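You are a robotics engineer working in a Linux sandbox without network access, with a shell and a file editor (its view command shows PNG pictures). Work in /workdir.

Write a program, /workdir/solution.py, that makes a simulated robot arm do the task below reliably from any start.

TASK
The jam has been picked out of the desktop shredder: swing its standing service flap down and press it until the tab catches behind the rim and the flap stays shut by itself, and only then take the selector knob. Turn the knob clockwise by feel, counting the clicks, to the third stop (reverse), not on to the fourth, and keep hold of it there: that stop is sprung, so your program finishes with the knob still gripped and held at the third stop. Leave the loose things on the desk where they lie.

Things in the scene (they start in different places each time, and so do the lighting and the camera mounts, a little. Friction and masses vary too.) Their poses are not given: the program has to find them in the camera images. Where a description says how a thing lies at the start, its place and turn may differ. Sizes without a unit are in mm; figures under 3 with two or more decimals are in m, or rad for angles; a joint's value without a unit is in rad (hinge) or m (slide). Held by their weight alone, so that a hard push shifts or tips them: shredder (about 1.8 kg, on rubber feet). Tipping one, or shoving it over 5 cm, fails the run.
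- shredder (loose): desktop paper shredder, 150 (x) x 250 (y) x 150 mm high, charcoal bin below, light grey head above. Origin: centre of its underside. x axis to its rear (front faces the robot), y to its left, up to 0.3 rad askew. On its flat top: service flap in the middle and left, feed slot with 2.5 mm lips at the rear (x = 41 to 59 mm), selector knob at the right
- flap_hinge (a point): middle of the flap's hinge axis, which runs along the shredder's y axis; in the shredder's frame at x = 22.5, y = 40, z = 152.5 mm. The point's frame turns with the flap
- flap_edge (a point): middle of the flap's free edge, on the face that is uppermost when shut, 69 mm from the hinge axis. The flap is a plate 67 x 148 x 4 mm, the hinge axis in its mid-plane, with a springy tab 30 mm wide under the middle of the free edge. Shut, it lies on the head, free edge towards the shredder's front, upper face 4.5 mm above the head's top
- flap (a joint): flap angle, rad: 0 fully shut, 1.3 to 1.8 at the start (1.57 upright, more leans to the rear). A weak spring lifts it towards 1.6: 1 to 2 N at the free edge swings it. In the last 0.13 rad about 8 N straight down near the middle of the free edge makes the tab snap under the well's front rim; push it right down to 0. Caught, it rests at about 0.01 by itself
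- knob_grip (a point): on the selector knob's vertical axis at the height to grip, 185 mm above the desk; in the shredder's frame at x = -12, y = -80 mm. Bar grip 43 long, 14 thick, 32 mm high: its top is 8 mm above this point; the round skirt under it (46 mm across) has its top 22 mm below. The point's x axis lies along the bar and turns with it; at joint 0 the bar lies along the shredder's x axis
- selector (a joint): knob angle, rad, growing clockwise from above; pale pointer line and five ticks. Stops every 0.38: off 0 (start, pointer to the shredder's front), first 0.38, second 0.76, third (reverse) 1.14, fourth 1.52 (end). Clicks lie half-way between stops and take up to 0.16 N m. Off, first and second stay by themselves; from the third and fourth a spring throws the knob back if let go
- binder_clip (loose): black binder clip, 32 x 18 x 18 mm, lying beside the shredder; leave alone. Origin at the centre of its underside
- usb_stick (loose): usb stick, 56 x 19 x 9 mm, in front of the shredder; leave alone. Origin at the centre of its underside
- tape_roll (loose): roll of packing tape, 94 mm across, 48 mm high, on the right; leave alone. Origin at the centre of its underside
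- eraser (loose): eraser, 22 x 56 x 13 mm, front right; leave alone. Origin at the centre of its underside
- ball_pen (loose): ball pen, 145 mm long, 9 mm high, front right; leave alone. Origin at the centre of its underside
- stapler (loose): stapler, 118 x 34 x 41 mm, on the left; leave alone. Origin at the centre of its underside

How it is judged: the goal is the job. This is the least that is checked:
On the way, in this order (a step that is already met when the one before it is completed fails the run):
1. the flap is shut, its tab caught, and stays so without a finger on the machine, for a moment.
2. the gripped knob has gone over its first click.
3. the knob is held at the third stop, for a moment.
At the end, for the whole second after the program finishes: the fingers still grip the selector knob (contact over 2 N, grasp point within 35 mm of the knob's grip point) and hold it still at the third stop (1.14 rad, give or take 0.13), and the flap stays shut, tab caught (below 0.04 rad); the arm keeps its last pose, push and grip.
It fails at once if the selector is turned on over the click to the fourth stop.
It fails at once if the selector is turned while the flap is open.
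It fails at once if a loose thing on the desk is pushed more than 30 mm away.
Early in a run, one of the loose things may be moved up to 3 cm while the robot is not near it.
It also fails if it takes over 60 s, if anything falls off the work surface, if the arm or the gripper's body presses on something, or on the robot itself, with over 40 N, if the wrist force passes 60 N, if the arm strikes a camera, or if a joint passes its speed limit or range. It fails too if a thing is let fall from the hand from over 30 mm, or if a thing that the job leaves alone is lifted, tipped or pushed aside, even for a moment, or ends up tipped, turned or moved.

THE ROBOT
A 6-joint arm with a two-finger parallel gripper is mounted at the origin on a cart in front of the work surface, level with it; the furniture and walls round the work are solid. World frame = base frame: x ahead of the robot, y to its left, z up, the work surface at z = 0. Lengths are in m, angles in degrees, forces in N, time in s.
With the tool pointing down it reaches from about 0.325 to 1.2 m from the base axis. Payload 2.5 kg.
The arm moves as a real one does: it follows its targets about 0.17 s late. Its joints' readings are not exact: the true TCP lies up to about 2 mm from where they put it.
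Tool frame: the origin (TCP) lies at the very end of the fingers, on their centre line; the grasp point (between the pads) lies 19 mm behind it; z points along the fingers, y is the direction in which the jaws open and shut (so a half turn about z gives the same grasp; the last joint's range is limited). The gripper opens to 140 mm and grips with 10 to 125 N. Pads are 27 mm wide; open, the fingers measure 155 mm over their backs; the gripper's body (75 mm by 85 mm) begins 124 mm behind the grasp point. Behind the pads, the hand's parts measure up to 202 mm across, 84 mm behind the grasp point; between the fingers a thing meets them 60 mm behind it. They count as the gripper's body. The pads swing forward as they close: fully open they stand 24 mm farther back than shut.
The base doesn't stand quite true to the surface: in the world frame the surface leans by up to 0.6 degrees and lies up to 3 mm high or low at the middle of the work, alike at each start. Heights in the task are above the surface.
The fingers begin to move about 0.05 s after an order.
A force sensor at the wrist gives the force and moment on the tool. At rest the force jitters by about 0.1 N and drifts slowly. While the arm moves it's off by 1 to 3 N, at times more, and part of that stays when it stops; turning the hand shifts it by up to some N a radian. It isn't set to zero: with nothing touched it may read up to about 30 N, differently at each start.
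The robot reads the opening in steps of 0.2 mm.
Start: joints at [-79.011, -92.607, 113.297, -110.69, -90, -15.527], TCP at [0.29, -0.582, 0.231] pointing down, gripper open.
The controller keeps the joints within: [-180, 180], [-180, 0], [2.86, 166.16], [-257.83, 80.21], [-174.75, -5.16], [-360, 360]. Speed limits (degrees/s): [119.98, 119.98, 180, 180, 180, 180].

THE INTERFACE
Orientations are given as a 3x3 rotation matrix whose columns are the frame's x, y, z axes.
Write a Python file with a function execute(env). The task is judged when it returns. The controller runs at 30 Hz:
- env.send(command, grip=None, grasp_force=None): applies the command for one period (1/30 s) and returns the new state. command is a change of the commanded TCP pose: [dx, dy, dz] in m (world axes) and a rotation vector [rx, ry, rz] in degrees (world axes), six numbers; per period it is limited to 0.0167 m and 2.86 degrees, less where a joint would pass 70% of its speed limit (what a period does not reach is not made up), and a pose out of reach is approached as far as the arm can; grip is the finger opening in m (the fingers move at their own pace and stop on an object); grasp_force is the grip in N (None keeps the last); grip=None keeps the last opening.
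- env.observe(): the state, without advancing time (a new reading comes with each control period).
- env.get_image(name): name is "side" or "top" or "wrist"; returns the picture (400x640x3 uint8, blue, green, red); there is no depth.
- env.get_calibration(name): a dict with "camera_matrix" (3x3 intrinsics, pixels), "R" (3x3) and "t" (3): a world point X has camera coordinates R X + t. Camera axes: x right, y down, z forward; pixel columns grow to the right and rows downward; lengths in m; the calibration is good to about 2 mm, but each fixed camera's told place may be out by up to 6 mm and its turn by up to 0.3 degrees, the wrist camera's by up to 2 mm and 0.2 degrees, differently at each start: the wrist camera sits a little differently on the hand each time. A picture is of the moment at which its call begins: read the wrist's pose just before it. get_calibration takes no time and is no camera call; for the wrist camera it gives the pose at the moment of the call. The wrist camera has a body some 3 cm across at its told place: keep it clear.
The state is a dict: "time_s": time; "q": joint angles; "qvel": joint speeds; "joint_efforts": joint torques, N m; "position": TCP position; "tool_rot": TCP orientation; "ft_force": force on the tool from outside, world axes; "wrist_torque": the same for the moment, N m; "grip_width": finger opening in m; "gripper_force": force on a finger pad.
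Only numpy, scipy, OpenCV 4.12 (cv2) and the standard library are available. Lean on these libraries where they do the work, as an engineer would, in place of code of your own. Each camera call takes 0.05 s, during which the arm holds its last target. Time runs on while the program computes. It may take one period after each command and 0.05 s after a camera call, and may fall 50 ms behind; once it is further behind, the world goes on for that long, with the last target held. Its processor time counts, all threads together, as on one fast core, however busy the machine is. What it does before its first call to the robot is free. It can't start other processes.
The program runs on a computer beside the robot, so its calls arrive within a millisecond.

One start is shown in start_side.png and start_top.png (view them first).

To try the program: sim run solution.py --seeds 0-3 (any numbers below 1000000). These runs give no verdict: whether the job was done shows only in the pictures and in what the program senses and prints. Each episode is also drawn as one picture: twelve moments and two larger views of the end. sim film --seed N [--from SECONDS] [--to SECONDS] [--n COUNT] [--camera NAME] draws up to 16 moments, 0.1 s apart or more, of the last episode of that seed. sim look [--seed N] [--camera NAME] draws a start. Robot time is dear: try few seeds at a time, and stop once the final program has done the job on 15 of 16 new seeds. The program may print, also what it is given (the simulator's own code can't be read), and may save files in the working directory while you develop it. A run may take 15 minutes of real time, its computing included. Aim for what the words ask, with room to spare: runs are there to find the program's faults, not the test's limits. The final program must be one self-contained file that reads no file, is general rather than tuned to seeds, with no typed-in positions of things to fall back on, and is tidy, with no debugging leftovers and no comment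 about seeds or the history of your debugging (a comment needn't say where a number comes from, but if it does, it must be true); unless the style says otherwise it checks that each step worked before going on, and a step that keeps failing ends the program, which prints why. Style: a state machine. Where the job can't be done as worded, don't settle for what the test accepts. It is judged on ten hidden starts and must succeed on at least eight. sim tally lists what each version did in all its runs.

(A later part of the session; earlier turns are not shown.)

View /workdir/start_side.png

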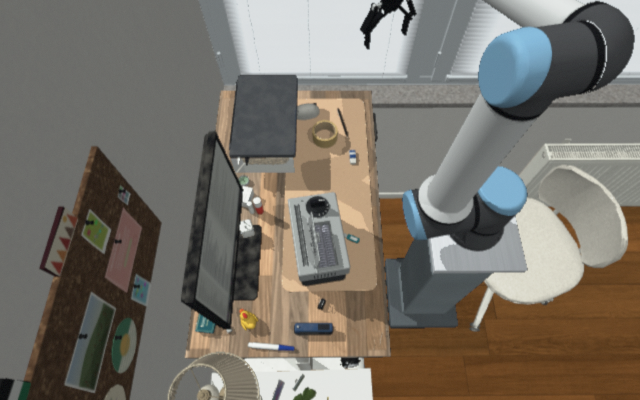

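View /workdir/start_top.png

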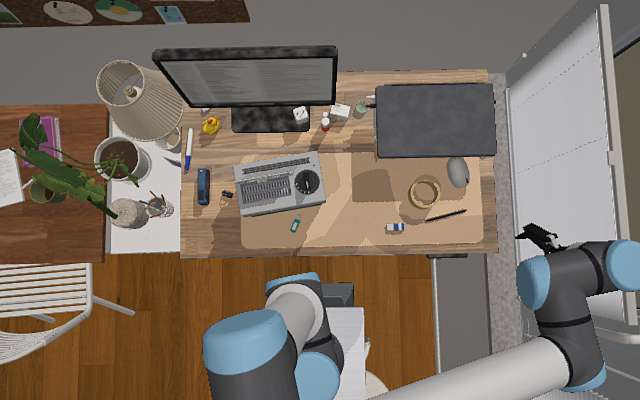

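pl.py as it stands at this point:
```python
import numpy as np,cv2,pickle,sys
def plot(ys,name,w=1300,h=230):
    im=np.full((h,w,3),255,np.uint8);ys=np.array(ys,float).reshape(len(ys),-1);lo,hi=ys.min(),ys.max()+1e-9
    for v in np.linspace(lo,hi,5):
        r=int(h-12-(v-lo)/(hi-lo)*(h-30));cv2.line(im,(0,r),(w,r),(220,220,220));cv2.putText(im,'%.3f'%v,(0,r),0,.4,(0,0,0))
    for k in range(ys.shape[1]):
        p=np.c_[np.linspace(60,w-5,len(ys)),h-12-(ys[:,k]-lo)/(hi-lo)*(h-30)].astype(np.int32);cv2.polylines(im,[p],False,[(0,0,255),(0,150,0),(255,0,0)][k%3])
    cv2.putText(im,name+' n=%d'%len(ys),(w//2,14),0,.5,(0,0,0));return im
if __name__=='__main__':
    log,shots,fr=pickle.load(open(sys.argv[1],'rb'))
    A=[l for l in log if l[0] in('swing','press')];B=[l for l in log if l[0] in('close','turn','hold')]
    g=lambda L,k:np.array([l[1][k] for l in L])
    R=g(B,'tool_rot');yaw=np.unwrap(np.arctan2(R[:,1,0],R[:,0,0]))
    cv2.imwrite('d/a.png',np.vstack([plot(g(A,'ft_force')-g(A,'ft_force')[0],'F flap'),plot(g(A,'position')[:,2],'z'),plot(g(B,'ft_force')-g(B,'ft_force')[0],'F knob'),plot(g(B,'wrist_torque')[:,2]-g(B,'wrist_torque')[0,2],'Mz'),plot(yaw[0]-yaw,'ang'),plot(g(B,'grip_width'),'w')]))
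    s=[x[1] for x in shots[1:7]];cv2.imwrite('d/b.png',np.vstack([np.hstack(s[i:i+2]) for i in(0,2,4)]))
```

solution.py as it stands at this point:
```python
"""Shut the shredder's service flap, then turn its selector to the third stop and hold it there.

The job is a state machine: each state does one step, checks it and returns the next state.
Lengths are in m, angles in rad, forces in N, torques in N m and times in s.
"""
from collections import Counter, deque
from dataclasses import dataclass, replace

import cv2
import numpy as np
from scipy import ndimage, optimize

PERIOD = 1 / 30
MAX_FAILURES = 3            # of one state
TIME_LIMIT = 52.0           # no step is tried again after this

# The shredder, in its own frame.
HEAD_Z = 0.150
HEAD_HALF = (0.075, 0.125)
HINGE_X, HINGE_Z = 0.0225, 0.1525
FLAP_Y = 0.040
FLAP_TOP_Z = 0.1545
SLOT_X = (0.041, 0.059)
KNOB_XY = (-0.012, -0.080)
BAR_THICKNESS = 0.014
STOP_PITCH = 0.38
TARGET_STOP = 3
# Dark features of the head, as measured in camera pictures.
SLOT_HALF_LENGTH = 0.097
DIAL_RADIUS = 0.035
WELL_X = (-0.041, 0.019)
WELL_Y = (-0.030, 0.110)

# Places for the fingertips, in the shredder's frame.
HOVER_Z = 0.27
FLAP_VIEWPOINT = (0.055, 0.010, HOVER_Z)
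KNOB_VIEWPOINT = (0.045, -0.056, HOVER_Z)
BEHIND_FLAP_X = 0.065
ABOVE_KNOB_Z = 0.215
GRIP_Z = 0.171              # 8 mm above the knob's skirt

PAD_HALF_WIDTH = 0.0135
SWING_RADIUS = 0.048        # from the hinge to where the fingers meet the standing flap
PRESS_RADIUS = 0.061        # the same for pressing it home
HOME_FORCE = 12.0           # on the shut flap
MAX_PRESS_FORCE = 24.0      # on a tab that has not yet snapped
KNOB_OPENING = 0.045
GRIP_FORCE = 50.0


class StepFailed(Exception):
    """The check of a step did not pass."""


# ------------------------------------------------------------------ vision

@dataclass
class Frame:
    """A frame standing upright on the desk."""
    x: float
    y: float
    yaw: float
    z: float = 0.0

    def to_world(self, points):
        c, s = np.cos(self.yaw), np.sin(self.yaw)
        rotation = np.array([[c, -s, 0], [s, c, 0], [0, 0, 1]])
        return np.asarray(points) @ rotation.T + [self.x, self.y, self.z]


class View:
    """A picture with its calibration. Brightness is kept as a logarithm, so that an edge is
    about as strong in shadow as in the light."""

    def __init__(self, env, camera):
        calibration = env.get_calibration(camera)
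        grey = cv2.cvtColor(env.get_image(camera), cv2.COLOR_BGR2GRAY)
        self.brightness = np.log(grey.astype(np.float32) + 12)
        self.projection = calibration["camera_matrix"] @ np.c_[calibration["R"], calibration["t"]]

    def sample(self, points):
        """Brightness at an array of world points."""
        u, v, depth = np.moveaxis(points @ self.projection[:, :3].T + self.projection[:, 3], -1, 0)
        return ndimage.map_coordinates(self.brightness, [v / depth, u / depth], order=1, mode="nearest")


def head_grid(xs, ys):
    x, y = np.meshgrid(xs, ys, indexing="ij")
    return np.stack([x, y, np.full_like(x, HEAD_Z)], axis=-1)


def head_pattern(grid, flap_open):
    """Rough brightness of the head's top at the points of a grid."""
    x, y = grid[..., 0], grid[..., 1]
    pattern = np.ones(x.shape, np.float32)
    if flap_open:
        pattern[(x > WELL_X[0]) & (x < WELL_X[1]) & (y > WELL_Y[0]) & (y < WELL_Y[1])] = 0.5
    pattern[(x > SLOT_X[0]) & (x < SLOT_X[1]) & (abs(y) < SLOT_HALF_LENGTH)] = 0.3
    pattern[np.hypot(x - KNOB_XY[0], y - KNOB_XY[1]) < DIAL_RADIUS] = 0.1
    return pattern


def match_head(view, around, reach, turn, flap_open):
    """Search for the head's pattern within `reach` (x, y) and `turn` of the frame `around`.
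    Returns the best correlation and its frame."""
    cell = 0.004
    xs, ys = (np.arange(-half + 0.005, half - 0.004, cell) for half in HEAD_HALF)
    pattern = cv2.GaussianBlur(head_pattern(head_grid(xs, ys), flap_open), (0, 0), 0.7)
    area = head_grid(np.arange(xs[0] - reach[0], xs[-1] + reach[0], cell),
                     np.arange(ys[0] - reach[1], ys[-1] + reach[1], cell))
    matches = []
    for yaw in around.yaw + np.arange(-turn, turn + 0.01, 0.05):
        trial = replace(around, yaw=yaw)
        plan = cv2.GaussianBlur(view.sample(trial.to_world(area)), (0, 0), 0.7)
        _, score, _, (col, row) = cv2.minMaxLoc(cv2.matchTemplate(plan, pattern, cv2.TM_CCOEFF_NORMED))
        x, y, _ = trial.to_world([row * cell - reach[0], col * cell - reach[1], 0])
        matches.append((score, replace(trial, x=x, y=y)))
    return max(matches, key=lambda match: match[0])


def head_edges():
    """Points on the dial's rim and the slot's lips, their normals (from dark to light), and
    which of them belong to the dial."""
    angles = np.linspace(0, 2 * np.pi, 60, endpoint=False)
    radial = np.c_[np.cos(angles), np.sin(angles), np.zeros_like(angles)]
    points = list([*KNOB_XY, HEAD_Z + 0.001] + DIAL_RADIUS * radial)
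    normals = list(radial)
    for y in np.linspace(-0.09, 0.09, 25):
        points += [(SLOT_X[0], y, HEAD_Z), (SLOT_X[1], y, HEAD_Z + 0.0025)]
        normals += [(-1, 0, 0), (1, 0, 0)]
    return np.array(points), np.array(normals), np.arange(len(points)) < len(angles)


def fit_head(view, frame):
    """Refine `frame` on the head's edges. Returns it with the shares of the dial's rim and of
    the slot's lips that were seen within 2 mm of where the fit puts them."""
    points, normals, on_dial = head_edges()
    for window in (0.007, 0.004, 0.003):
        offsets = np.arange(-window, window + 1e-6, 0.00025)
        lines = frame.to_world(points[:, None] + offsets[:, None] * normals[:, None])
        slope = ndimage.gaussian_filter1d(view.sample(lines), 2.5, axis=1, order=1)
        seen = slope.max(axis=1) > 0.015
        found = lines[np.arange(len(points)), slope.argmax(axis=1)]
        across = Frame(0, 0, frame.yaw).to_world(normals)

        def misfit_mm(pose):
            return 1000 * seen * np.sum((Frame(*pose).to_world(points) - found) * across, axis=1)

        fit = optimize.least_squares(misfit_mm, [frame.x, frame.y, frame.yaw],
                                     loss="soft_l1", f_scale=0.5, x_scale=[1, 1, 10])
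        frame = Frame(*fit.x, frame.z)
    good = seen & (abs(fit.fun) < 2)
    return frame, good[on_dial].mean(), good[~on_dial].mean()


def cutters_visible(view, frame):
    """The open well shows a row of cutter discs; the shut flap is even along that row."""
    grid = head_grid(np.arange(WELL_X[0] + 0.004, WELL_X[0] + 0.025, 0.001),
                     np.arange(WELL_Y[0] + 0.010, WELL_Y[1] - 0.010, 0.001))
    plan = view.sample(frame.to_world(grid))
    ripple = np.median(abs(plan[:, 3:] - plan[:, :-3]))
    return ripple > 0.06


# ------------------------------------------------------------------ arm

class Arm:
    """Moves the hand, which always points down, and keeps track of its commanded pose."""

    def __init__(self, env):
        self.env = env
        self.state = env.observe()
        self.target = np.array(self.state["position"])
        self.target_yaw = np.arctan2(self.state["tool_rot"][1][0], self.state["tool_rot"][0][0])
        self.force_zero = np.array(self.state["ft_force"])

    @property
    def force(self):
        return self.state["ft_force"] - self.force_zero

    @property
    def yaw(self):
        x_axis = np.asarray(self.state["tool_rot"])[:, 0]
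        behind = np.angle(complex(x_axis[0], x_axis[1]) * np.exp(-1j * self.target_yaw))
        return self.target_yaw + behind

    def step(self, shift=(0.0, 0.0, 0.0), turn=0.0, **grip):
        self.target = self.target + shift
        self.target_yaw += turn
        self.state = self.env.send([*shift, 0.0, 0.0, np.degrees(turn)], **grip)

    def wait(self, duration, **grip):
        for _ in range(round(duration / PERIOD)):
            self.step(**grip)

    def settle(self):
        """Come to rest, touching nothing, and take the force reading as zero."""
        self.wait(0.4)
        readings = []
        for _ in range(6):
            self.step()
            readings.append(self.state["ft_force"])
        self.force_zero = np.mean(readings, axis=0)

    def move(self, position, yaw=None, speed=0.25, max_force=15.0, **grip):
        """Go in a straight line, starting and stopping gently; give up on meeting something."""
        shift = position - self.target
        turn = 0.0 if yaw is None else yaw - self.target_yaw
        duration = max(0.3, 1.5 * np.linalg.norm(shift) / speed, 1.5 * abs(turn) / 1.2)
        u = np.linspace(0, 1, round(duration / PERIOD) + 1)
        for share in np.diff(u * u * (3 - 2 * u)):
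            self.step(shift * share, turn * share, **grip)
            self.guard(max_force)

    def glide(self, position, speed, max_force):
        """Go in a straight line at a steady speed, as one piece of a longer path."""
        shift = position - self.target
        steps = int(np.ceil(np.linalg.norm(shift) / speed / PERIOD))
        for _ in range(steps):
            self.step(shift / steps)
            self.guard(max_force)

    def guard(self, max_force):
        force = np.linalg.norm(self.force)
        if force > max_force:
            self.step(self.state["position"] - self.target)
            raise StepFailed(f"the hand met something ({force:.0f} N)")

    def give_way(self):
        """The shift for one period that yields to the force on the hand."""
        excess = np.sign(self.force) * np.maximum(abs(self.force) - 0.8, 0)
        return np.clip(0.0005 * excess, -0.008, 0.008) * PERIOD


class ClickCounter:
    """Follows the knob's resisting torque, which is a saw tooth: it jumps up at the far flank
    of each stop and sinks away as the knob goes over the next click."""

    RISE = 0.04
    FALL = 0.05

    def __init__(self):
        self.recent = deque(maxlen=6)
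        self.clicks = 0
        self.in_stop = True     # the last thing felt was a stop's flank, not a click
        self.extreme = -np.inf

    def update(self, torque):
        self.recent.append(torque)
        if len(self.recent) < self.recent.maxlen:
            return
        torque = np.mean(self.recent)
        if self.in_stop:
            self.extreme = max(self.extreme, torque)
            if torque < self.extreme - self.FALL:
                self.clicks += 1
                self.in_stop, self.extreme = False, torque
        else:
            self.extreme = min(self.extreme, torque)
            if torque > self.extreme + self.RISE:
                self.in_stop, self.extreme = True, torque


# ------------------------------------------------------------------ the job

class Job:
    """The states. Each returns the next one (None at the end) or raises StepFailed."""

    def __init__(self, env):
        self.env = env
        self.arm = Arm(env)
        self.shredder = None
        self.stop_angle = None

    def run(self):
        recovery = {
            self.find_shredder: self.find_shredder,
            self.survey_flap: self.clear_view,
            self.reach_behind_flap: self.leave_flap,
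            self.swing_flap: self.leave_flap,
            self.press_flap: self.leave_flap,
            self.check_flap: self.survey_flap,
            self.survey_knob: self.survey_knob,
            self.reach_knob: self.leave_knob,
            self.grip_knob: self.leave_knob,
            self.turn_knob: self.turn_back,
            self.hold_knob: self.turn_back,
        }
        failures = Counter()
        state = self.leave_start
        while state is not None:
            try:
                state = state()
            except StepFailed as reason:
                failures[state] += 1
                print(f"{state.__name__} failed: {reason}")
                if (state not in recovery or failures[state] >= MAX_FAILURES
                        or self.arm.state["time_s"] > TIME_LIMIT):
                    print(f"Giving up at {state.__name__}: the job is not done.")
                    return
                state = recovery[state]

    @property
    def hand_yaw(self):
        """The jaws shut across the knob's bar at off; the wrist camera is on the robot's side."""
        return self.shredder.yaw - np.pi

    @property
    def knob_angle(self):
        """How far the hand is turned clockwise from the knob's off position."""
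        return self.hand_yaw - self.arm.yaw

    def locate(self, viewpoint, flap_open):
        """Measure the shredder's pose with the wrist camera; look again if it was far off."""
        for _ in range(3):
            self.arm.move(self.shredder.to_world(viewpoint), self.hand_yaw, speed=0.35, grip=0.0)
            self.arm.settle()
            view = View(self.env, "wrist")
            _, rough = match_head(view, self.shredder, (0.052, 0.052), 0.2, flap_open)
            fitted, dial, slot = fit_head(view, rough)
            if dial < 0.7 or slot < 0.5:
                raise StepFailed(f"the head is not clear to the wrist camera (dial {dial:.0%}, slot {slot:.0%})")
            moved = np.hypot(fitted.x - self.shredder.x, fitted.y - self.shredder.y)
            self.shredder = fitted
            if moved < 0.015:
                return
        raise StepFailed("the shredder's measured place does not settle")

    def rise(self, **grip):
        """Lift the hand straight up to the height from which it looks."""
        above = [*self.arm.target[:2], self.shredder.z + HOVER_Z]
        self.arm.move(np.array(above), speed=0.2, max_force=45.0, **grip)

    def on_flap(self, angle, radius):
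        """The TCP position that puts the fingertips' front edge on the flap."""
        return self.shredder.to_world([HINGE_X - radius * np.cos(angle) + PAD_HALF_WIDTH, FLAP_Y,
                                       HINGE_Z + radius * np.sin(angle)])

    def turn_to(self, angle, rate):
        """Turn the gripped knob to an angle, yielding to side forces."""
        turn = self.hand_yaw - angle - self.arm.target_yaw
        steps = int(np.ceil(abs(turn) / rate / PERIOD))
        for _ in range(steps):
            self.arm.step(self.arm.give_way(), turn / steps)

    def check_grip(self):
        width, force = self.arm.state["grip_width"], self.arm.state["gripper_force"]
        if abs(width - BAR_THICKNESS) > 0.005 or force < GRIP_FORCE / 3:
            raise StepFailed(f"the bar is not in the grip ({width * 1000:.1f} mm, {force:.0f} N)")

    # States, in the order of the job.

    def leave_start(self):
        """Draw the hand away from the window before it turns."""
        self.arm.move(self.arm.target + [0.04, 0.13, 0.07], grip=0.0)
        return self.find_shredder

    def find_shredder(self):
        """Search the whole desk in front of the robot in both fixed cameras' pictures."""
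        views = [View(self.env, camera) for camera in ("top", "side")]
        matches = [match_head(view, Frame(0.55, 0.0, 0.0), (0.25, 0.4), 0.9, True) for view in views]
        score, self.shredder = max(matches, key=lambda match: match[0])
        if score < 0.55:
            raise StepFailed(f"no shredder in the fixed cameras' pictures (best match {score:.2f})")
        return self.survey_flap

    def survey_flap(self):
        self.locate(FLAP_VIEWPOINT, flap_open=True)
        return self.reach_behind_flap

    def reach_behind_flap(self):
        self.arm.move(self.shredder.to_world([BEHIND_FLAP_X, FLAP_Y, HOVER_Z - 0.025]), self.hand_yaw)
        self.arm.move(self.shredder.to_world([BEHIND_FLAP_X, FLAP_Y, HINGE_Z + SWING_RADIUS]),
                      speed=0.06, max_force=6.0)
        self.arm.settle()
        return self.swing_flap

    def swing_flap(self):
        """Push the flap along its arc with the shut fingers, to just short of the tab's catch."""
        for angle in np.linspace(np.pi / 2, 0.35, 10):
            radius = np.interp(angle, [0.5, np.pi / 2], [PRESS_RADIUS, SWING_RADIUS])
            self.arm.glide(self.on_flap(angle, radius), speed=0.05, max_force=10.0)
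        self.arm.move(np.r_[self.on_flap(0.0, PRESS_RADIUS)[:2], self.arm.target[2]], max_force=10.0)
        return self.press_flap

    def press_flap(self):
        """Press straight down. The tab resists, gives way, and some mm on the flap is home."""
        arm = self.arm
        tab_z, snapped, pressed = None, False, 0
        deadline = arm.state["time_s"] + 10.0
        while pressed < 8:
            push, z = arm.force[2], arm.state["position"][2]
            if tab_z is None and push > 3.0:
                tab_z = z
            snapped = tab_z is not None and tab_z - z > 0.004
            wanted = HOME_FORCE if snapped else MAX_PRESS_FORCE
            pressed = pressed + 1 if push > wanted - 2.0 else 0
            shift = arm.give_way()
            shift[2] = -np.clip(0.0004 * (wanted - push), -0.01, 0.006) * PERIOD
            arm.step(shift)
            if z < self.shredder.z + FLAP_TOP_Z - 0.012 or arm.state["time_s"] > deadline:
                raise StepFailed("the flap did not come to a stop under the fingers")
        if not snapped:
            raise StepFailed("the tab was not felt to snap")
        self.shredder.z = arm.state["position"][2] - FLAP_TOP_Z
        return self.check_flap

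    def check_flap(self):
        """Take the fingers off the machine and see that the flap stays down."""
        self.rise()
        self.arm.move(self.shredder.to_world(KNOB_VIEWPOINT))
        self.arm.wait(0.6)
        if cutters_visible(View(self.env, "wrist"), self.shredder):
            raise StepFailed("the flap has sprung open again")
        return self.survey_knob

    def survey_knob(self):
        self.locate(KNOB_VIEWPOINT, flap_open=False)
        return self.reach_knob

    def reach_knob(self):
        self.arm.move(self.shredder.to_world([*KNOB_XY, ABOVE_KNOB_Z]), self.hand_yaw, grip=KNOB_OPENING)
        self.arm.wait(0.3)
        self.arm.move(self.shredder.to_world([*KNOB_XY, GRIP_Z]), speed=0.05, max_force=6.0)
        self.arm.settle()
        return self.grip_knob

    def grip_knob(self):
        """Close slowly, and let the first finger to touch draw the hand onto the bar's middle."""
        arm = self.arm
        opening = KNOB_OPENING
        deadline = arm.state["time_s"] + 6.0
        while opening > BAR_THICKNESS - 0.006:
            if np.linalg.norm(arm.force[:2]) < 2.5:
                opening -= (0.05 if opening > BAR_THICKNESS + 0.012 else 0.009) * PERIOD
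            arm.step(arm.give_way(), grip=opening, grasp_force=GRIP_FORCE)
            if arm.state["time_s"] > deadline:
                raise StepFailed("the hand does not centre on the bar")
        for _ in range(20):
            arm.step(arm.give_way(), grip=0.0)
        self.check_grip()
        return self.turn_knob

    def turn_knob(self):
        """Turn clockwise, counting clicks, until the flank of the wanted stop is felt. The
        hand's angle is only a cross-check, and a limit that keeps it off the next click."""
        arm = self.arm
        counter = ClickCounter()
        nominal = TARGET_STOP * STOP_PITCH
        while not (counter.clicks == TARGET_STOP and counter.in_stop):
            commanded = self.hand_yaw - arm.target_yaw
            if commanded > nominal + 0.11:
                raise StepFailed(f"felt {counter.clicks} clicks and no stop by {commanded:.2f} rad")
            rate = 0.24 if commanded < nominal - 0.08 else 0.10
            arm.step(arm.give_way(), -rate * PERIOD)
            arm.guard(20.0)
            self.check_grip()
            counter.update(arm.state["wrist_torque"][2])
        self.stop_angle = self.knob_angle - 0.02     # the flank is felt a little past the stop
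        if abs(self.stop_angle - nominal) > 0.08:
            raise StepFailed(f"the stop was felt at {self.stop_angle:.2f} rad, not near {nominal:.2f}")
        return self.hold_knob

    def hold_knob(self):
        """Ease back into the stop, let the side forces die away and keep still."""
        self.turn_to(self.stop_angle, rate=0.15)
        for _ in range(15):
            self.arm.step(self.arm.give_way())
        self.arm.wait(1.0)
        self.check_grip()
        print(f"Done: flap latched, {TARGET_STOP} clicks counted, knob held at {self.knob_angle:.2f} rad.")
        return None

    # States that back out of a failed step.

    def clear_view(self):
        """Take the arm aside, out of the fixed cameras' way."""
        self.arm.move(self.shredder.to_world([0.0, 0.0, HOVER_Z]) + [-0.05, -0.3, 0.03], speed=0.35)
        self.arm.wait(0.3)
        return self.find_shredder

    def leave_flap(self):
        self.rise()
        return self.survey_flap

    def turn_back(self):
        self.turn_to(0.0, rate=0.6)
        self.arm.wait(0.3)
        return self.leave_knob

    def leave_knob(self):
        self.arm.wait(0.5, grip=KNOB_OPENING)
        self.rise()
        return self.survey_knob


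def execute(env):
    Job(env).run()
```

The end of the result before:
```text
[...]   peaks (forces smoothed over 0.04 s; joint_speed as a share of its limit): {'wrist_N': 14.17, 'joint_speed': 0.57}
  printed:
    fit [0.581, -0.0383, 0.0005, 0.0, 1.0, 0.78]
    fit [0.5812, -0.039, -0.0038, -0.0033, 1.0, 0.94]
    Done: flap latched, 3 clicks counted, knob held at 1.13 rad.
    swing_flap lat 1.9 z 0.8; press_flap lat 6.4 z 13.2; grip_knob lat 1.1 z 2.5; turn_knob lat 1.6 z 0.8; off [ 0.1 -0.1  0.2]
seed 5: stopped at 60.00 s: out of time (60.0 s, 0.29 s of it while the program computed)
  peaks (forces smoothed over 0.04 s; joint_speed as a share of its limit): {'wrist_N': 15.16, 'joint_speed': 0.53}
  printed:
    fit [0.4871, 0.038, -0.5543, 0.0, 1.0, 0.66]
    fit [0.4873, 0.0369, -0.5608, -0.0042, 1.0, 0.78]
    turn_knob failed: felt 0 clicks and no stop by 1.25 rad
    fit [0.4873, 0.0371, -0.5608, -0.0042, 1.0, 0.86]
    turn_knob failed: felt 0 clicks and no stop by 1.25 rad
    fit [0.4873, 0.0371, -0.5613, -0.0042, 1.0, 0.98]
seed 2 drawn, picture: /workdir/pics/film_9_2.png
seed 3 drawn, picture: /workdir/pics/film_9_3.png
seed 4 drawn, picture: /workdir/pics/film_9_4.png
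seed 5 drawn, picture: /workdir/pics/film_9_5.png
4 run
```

```bash
cd /workdir; sed 's/^MAX_FAILURES = 3/MAX_FAILURES = 1/' dbg.py > dbg1.py; sim run dbg1.py --seeds 5; cat > pl2.py <<'E'
from pl import *
import glob
ims=[]
for f in sys.argv[1:]:
    log,shots,fr=pickle.load(open(f,'rb'))
    B=[l for l in log if l[0] in('grip_knob','turn_knob','hold_knob')]
    m=np.array([l[1]['wrist_torque'][2] for l in B]);m-=m[0]
    w=cv2.resize(shots[-1][1][130:300,260:430],(230,230),interpolation=cv2.INTER_CUBIC)
    ims.append(np.hstack([plot(np.c_[m,np.convolve(m,np.ones(6)/6)[:len(m)]],f,w=1100),cv2.convertScaleAbs(w,alpha=1.8)]))
cv2.imwrite('d/a.png',np.vstack(ims))
E
python3 pl2.py d/q_*
```

View /workdir/d/a.png

```text
seed 5: ran (31.49 s, 0.29 s of it while the program computed)
  peaks (forces smoothed over 0.04 s; joint_speed as a share of its limit): {'wrist_N': 15.16, 'joint_speed': 0.53}
  printed:
    fit [0.4871, 0.038, -0.5543, 0.0, 1.0, 0.66]
    fit [0.4873, 0.0369, -0.5608, -0.0042, 1.0, 0.78]
    turn_knob failed: felt 0 clicks and no stop by 1.25 rad
    Giving up at turn_knob: the job is not done.
    swing_flap lat 1.6 z 0.9; press_flap lat 7.0 z 13.8; grip_knob lat 4.2 z 2.1; turn_knob lat 2.3 z 1.4; off [ 0.5 -0.3  0.2]
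seed 5 drawn, picture: /workdir/pics/film_10_5.png
1 run
```

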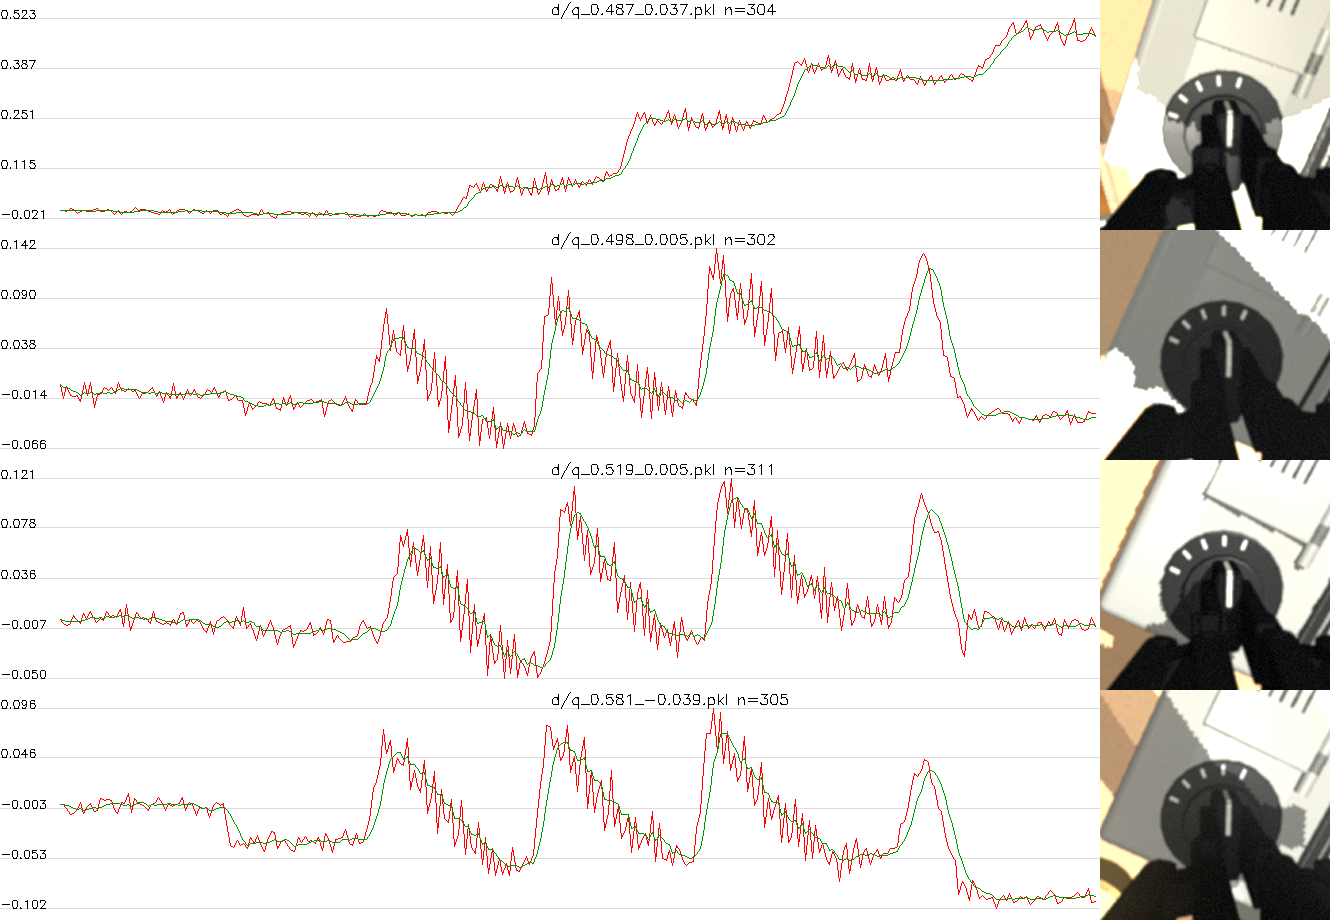

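```bash
cd /workdir; cat > pl3.py <<'E'
from pl import *
ims=[]
for f in sys.argv[1:]:
    log,shots,fr=pickle.load(open(f,'rb'))
    yaw=lambda B:np.unwrap([np.arctan2(l[1]['tool_rot'][1,0],l[1]['tool_rot'][0,0]) for l in B])
    A=[l for l in log if l[0] in('survey_flap',)]
    B=[l for l in log if l[0] in('turn_knob','turn')]
    a=-yaw(B);a-=a[0];m=np.array([l[1]['wrist_torque'][2] for l in B])
    r=[]
    for i in range(len(a)):
        back=a[i]-a[:i+1];old=m[:i+1][(back>.05)&(back<.1)];new=m[:i+1][back<.025]
        r.append(new.mean()-old.mean() if len(old) else 0)
    r=np.array(r);print(f,[round(a[i],3) for i in range(1,len(a)) if r[i]>.045>=r[i-1]])
    ya=yaw(A);ma=np.array([l[1]['wrist_torque'][2] for l in A])
    ims.append(np.hstack([plot(np.interp(np.linspace(0,ya[0]-ya[-1],100),ya[0]-ya,ma),'air %.2f rad'%(ya[0]-ya[-1]),w=500),plot(r,f,w=800)]))
cv2.imwrite('d/a.png',np.vstack(ims))
E
python3 pl3.py d/q_*
```

View /workdir/d/a.png

```text
d/q_0.487_0.037.pkl [np.float64(0.057), np.float64(0.377), np.float64(0.761), np.float64(1.138), np.float64(1.214)]
d/q_0.498_0.005.pkl [np.float64(0.385), np.float64(0.761)]
d/q_0.519_0.005.pkl [np.float64(0.385), np.float64(0.769)]
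d/q_0.581_-0.039.pkl [np.float64(0.057), np.float64(0.393), np.float64(0.777)]
```

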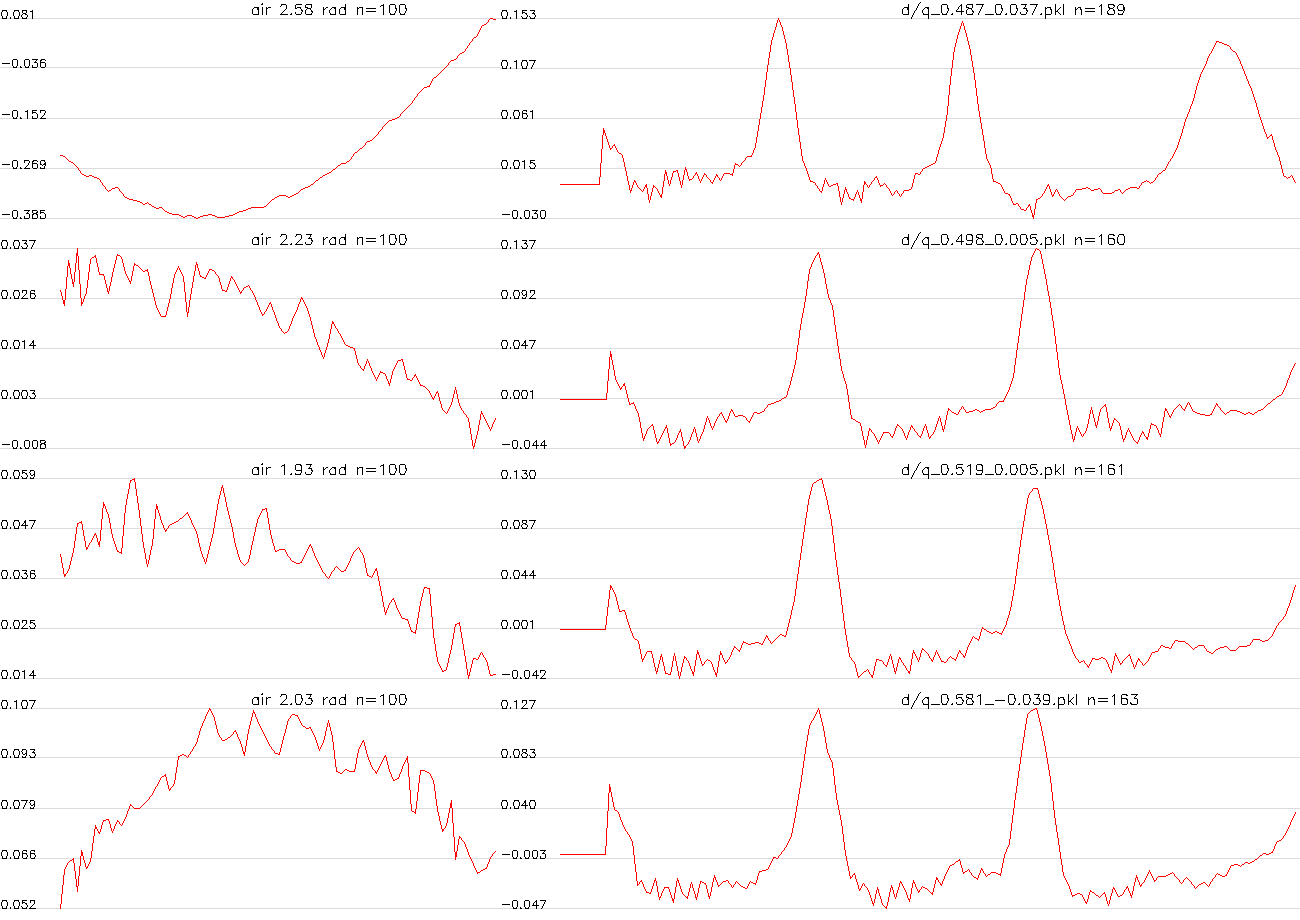

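```bash
cd /workdir; python3 - <<'E'
s=open('solution.py').read()
a=s.index('class ClickCounter');b=s.index('# ------------------------------------------------------------------ the job')
s=s[:a]+'''class ClickCounter:
    """Counts clicks in the knob's resisting torque. That is a saw tooth: it sinks slowly over
    a click and jumps up when the knob lands in the next stop. The jumps are counted, because
    the sensor's zero wanders as the hand turns and can hide the slow fall."""

    JUMP = 0.055

    def __init__(self, angle):
        self.angles, self.torques = [], []
        self.clicks = 0
        self.stop_angle = angle     # where the last stop was felt

    def update(self, angle, torque):
        self.angles.append(angle)
        self.torques.append(torque)
        if angle - self.stop_angle < 0.6 * STOP_PITCH:
            return
        back, torques = angle - np.array(self.angles), np.array(self.torques)
        if torques[back < 0.025].mean() - torques[(back > 0.05) & (back < 0.1)].mean() > self.JUMP:
            self.clicks += 1
            self.stop_angle = angle


'''+s[b:]
a=s.index('    def turn_knob');b=s.index('    def hold_knob')
s=s[:a]+'''    def turn_knob(self):
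        """Turn clockwise, counting clicks, until the knob is felt to land in the wanted stop.
        The hand's angle is a cross-check, and a limit that keeps it off the next click."""
        arm = self.arm
        counter = ClickCounter(self.knob_angle)
        nominal = TARGET_STOP * STOP_PITCH
        while counter.clicks < TARGET_STOP:
            commanded = self.hand_yaw - arm.target_yaw
            if commanded > nominal + 0.10:
                raise StepFailed(f"felt only {counter.clicks} clicks in {commanded:.2f} rad")
            rate = 0.24 if commanded < nominal - 0.08 else 0.10
            arm.step(arm.give_way(), -rate * PERIOD)
            arm.guard(20.0)
            self.check_grip()
            counter.update(self.knob_angle, arm.state["wrist_torque"][2])
        self.stop_angle = counter.stop_angle
        if abs(self.stop_angle - nominal) > 0.08:
            raise StepFailed(f"the stop was felt at {self.stop_angle:.2f} rad, not near {nominal:.2f}")
        return self.hold_knob

'''+s[b:]
s=s.replace('from collections import Counter, deque','from collections import Counter').replace('TIME_LIMIT = 52.0           # no step is tried again after this','LAST_RETRY_TIME = 44.0      # a later retry could not finish in the time allowed').replace('> TIME_LIMIT','> LAST_RETRY_TIME')
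open('solution.py','w').write(s)
E
cat > t2.py <<'E'
from solution import *
import pickle,glob
class E:
    def __init__(s,im,c):s.im,s.c=im,c
    def get_image(s,n):return s.im
    def get_calibration(s,n):return s.c
for f in sorted(glob.glob('d/q_*')):
    log,shots,fr=pickle.load(open(f,'rb'));fr=Frame(**fr);out=[]
    for n,im,c,tag in shots:
        v=View(E(im,c),n)
        if tag in('survey_flap','check_flap'):
            grid = head_grid(np.arange(WELL_X[0] + 0.004, WELL_X[0] + 0.025, 0.001),np.arange(WELL_Y[0] + 0.010, WELL_Y[1] - 0.010, 0.001))
            p=v.sample(fr.to_world(grid));out.append((tag,round(float(np.median(abs(p[:,3:]-p[:,:-3]))),3)))
        if tag=='find_shredder':
            sc,g=match_head(v,Frame(.55,0,0),(.25,.4),.9,True);out.append((n,round(sc,2),round(1000*np.hypot(g.x-fr.x,g.y-fr.y))))
    print(f,out)
E
python3 t2.py; cat solution.py dbg_tail.py > dbg.py; sim run dbg.py --seeds 5-8;  sim run dbg.py --seeds 0
```

```text
d/q_0.487_0.037.pkl [('top', 0.84, 4), ('side', 0.86, 3), ('survey_flap', 0.306), ('check_flap', 0.008)]
d/q_0.498_0.005.pkl [('top', 0.86, 7), ('side', 0.87, 3), ('survey_flap', 0.185), ('check_flap', 0.01)]
d/q_0.519_0.005.pkl [('top', 0.76, 5), ('side', 0.82, 12), ('survey_flap', 0.428), ('check_flap', 0.004)]
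d/q_0.581_-0.039.pkl [('top', 0.69, 6), ('side', 0.84, 3), ('survey_flap', 0.276), ('check_flap', 0.004)]
seed 5: ran (32.19 s, 0.29 s of it while the program computed)
  peaks (forces smoothed over 0.04 s; joint_speed as a share of its limit): {'wrist_N': 15.16, 'joint_speed': 0.53}
  printed:
    fit [0.4871, 0.038, -0.5543, 0.0, 1.0, 0.66]
    fit [0.4873, 0.0369, -0.5608, -0.0042, 1.0, 0.78]
    Done: flap latched, 3 clicks counted, knob held at 1.14 rad.
    swing_flap lat 1.6 z 0.9; press_flap lat 7.0 z 13.8; grip_knob lat 4.2 z 2.1; turn_knob lat 2.3 z 1.4; off [ 0.4 -0.3  0.2]
seed 6: ran (30.62 s, 0.22 s of it while the program computed)
  peaks (forces smoothed over 0.04 s; joint_speed as a share of its limit): {'wrist_N': 14.97, 'joint_speed': 0.57}
  printed:
    fit [0.5244, 0.0072, 0.3446, 0.0, 1.0, 0.7]
    fit [0.5263, 0.0073, 0.3208, -0.0039, 1.0, 0.74]
    Done: flap latched, 3 clicks counted, knob held at 1.15 rad.
    swing_flap lat 1.2 z 0.9; press_flap lat 6.8 z 13.8; grip_knob lat 3.5 z 2.7; turn_knob lat 2.0 z 1.0; off [-0.  -1.1  0.2]
seed 7: ran (30.85 s, 0.25 s of it while the program computed)
  peaks (forces smoothed over 0.04 s; joint_speed as a share of its limit): {'wrist_N': 14.92, 'joint_speed': 0.59}
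  printed:
    fit [0.5336, 0.0824, -0.1567, 0.0, 1.0, 0.68]
    fit [0.534, 0.0819, -0.1636, -0.0042, 1.0, 0.82]
    Done: flap latched, 3 clicks counted, knob held at 1.15 rad.
    swing_flap lat 1.4 z 1.1; press_flap lat 6.9 z 13.5; grip_knob lat 1.4 z 2.5; turn_knob lat 2.0 z 1.1; off [-0.6 -0.5  0.3]
seed 8: ran (30.7 s, 0.17 s of it while the program computed)
  peaks (forces smoothed over 0.04 s; joint_speed as a share of its limit): {'wrist_N': 14.84, 'joint_speed': 0.6}
  printed:
    fit [0.5441, 0.1021, -0.0409, 0.0, 1.0, 0.68]
    fit [0.5459, 0.1013, -0.0595, -0.0043, 1.0, 0.72]
    Done: flap latched, 3 clicks counted, knob held at 1.15 rad.
    swing_flap lat 1.3 z 1.2; press_flap lat 7.1 z 13.3; grip_knob lat 1.3 z 2.4; turn_knob lat 1.9 z 1.6; off [-0.2 -0.7  0.4]
seed 5 drawn, picture: /workdir/pics/film_14_5.png
seed 6 drawn, picture: /workdir/pics/film_14_6.png
seed 7 drawn, picture: /workdir/pics/film_14_7.png
seed 8 drawn, picture: /workdir/pics/film_14_8.png
4 run
seed 0: ran (31.35 s, 0.18 s of it while the program computed)
  peaks (forces smoothed over 0.04 s; joint_speed as a share of its limit): {'wrist_N': 15.14, 'joint_speed': 0.53}
  printed:
    fit [0.498, -0.0138, -0.3763, 0.0, 1.0, 0.7]
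    fit [0.4996, -0.0149, -0.3994, -0.0039, 1.0, 0.74]
    Done: flap latched, 3 clicks counted, knob held at 1.15 rad.
    swing_flap lat 1.6 z 1.2; press_flap lat 7.3 z 13.6; grip_knob lat 4.4 z 2.6; turn_knob lat 2.5 z 1.1; off [-1.7 -1.3  0.2]
seed 0 drawn, picture: /workdir/pics/film_15_0.png
1 run
```

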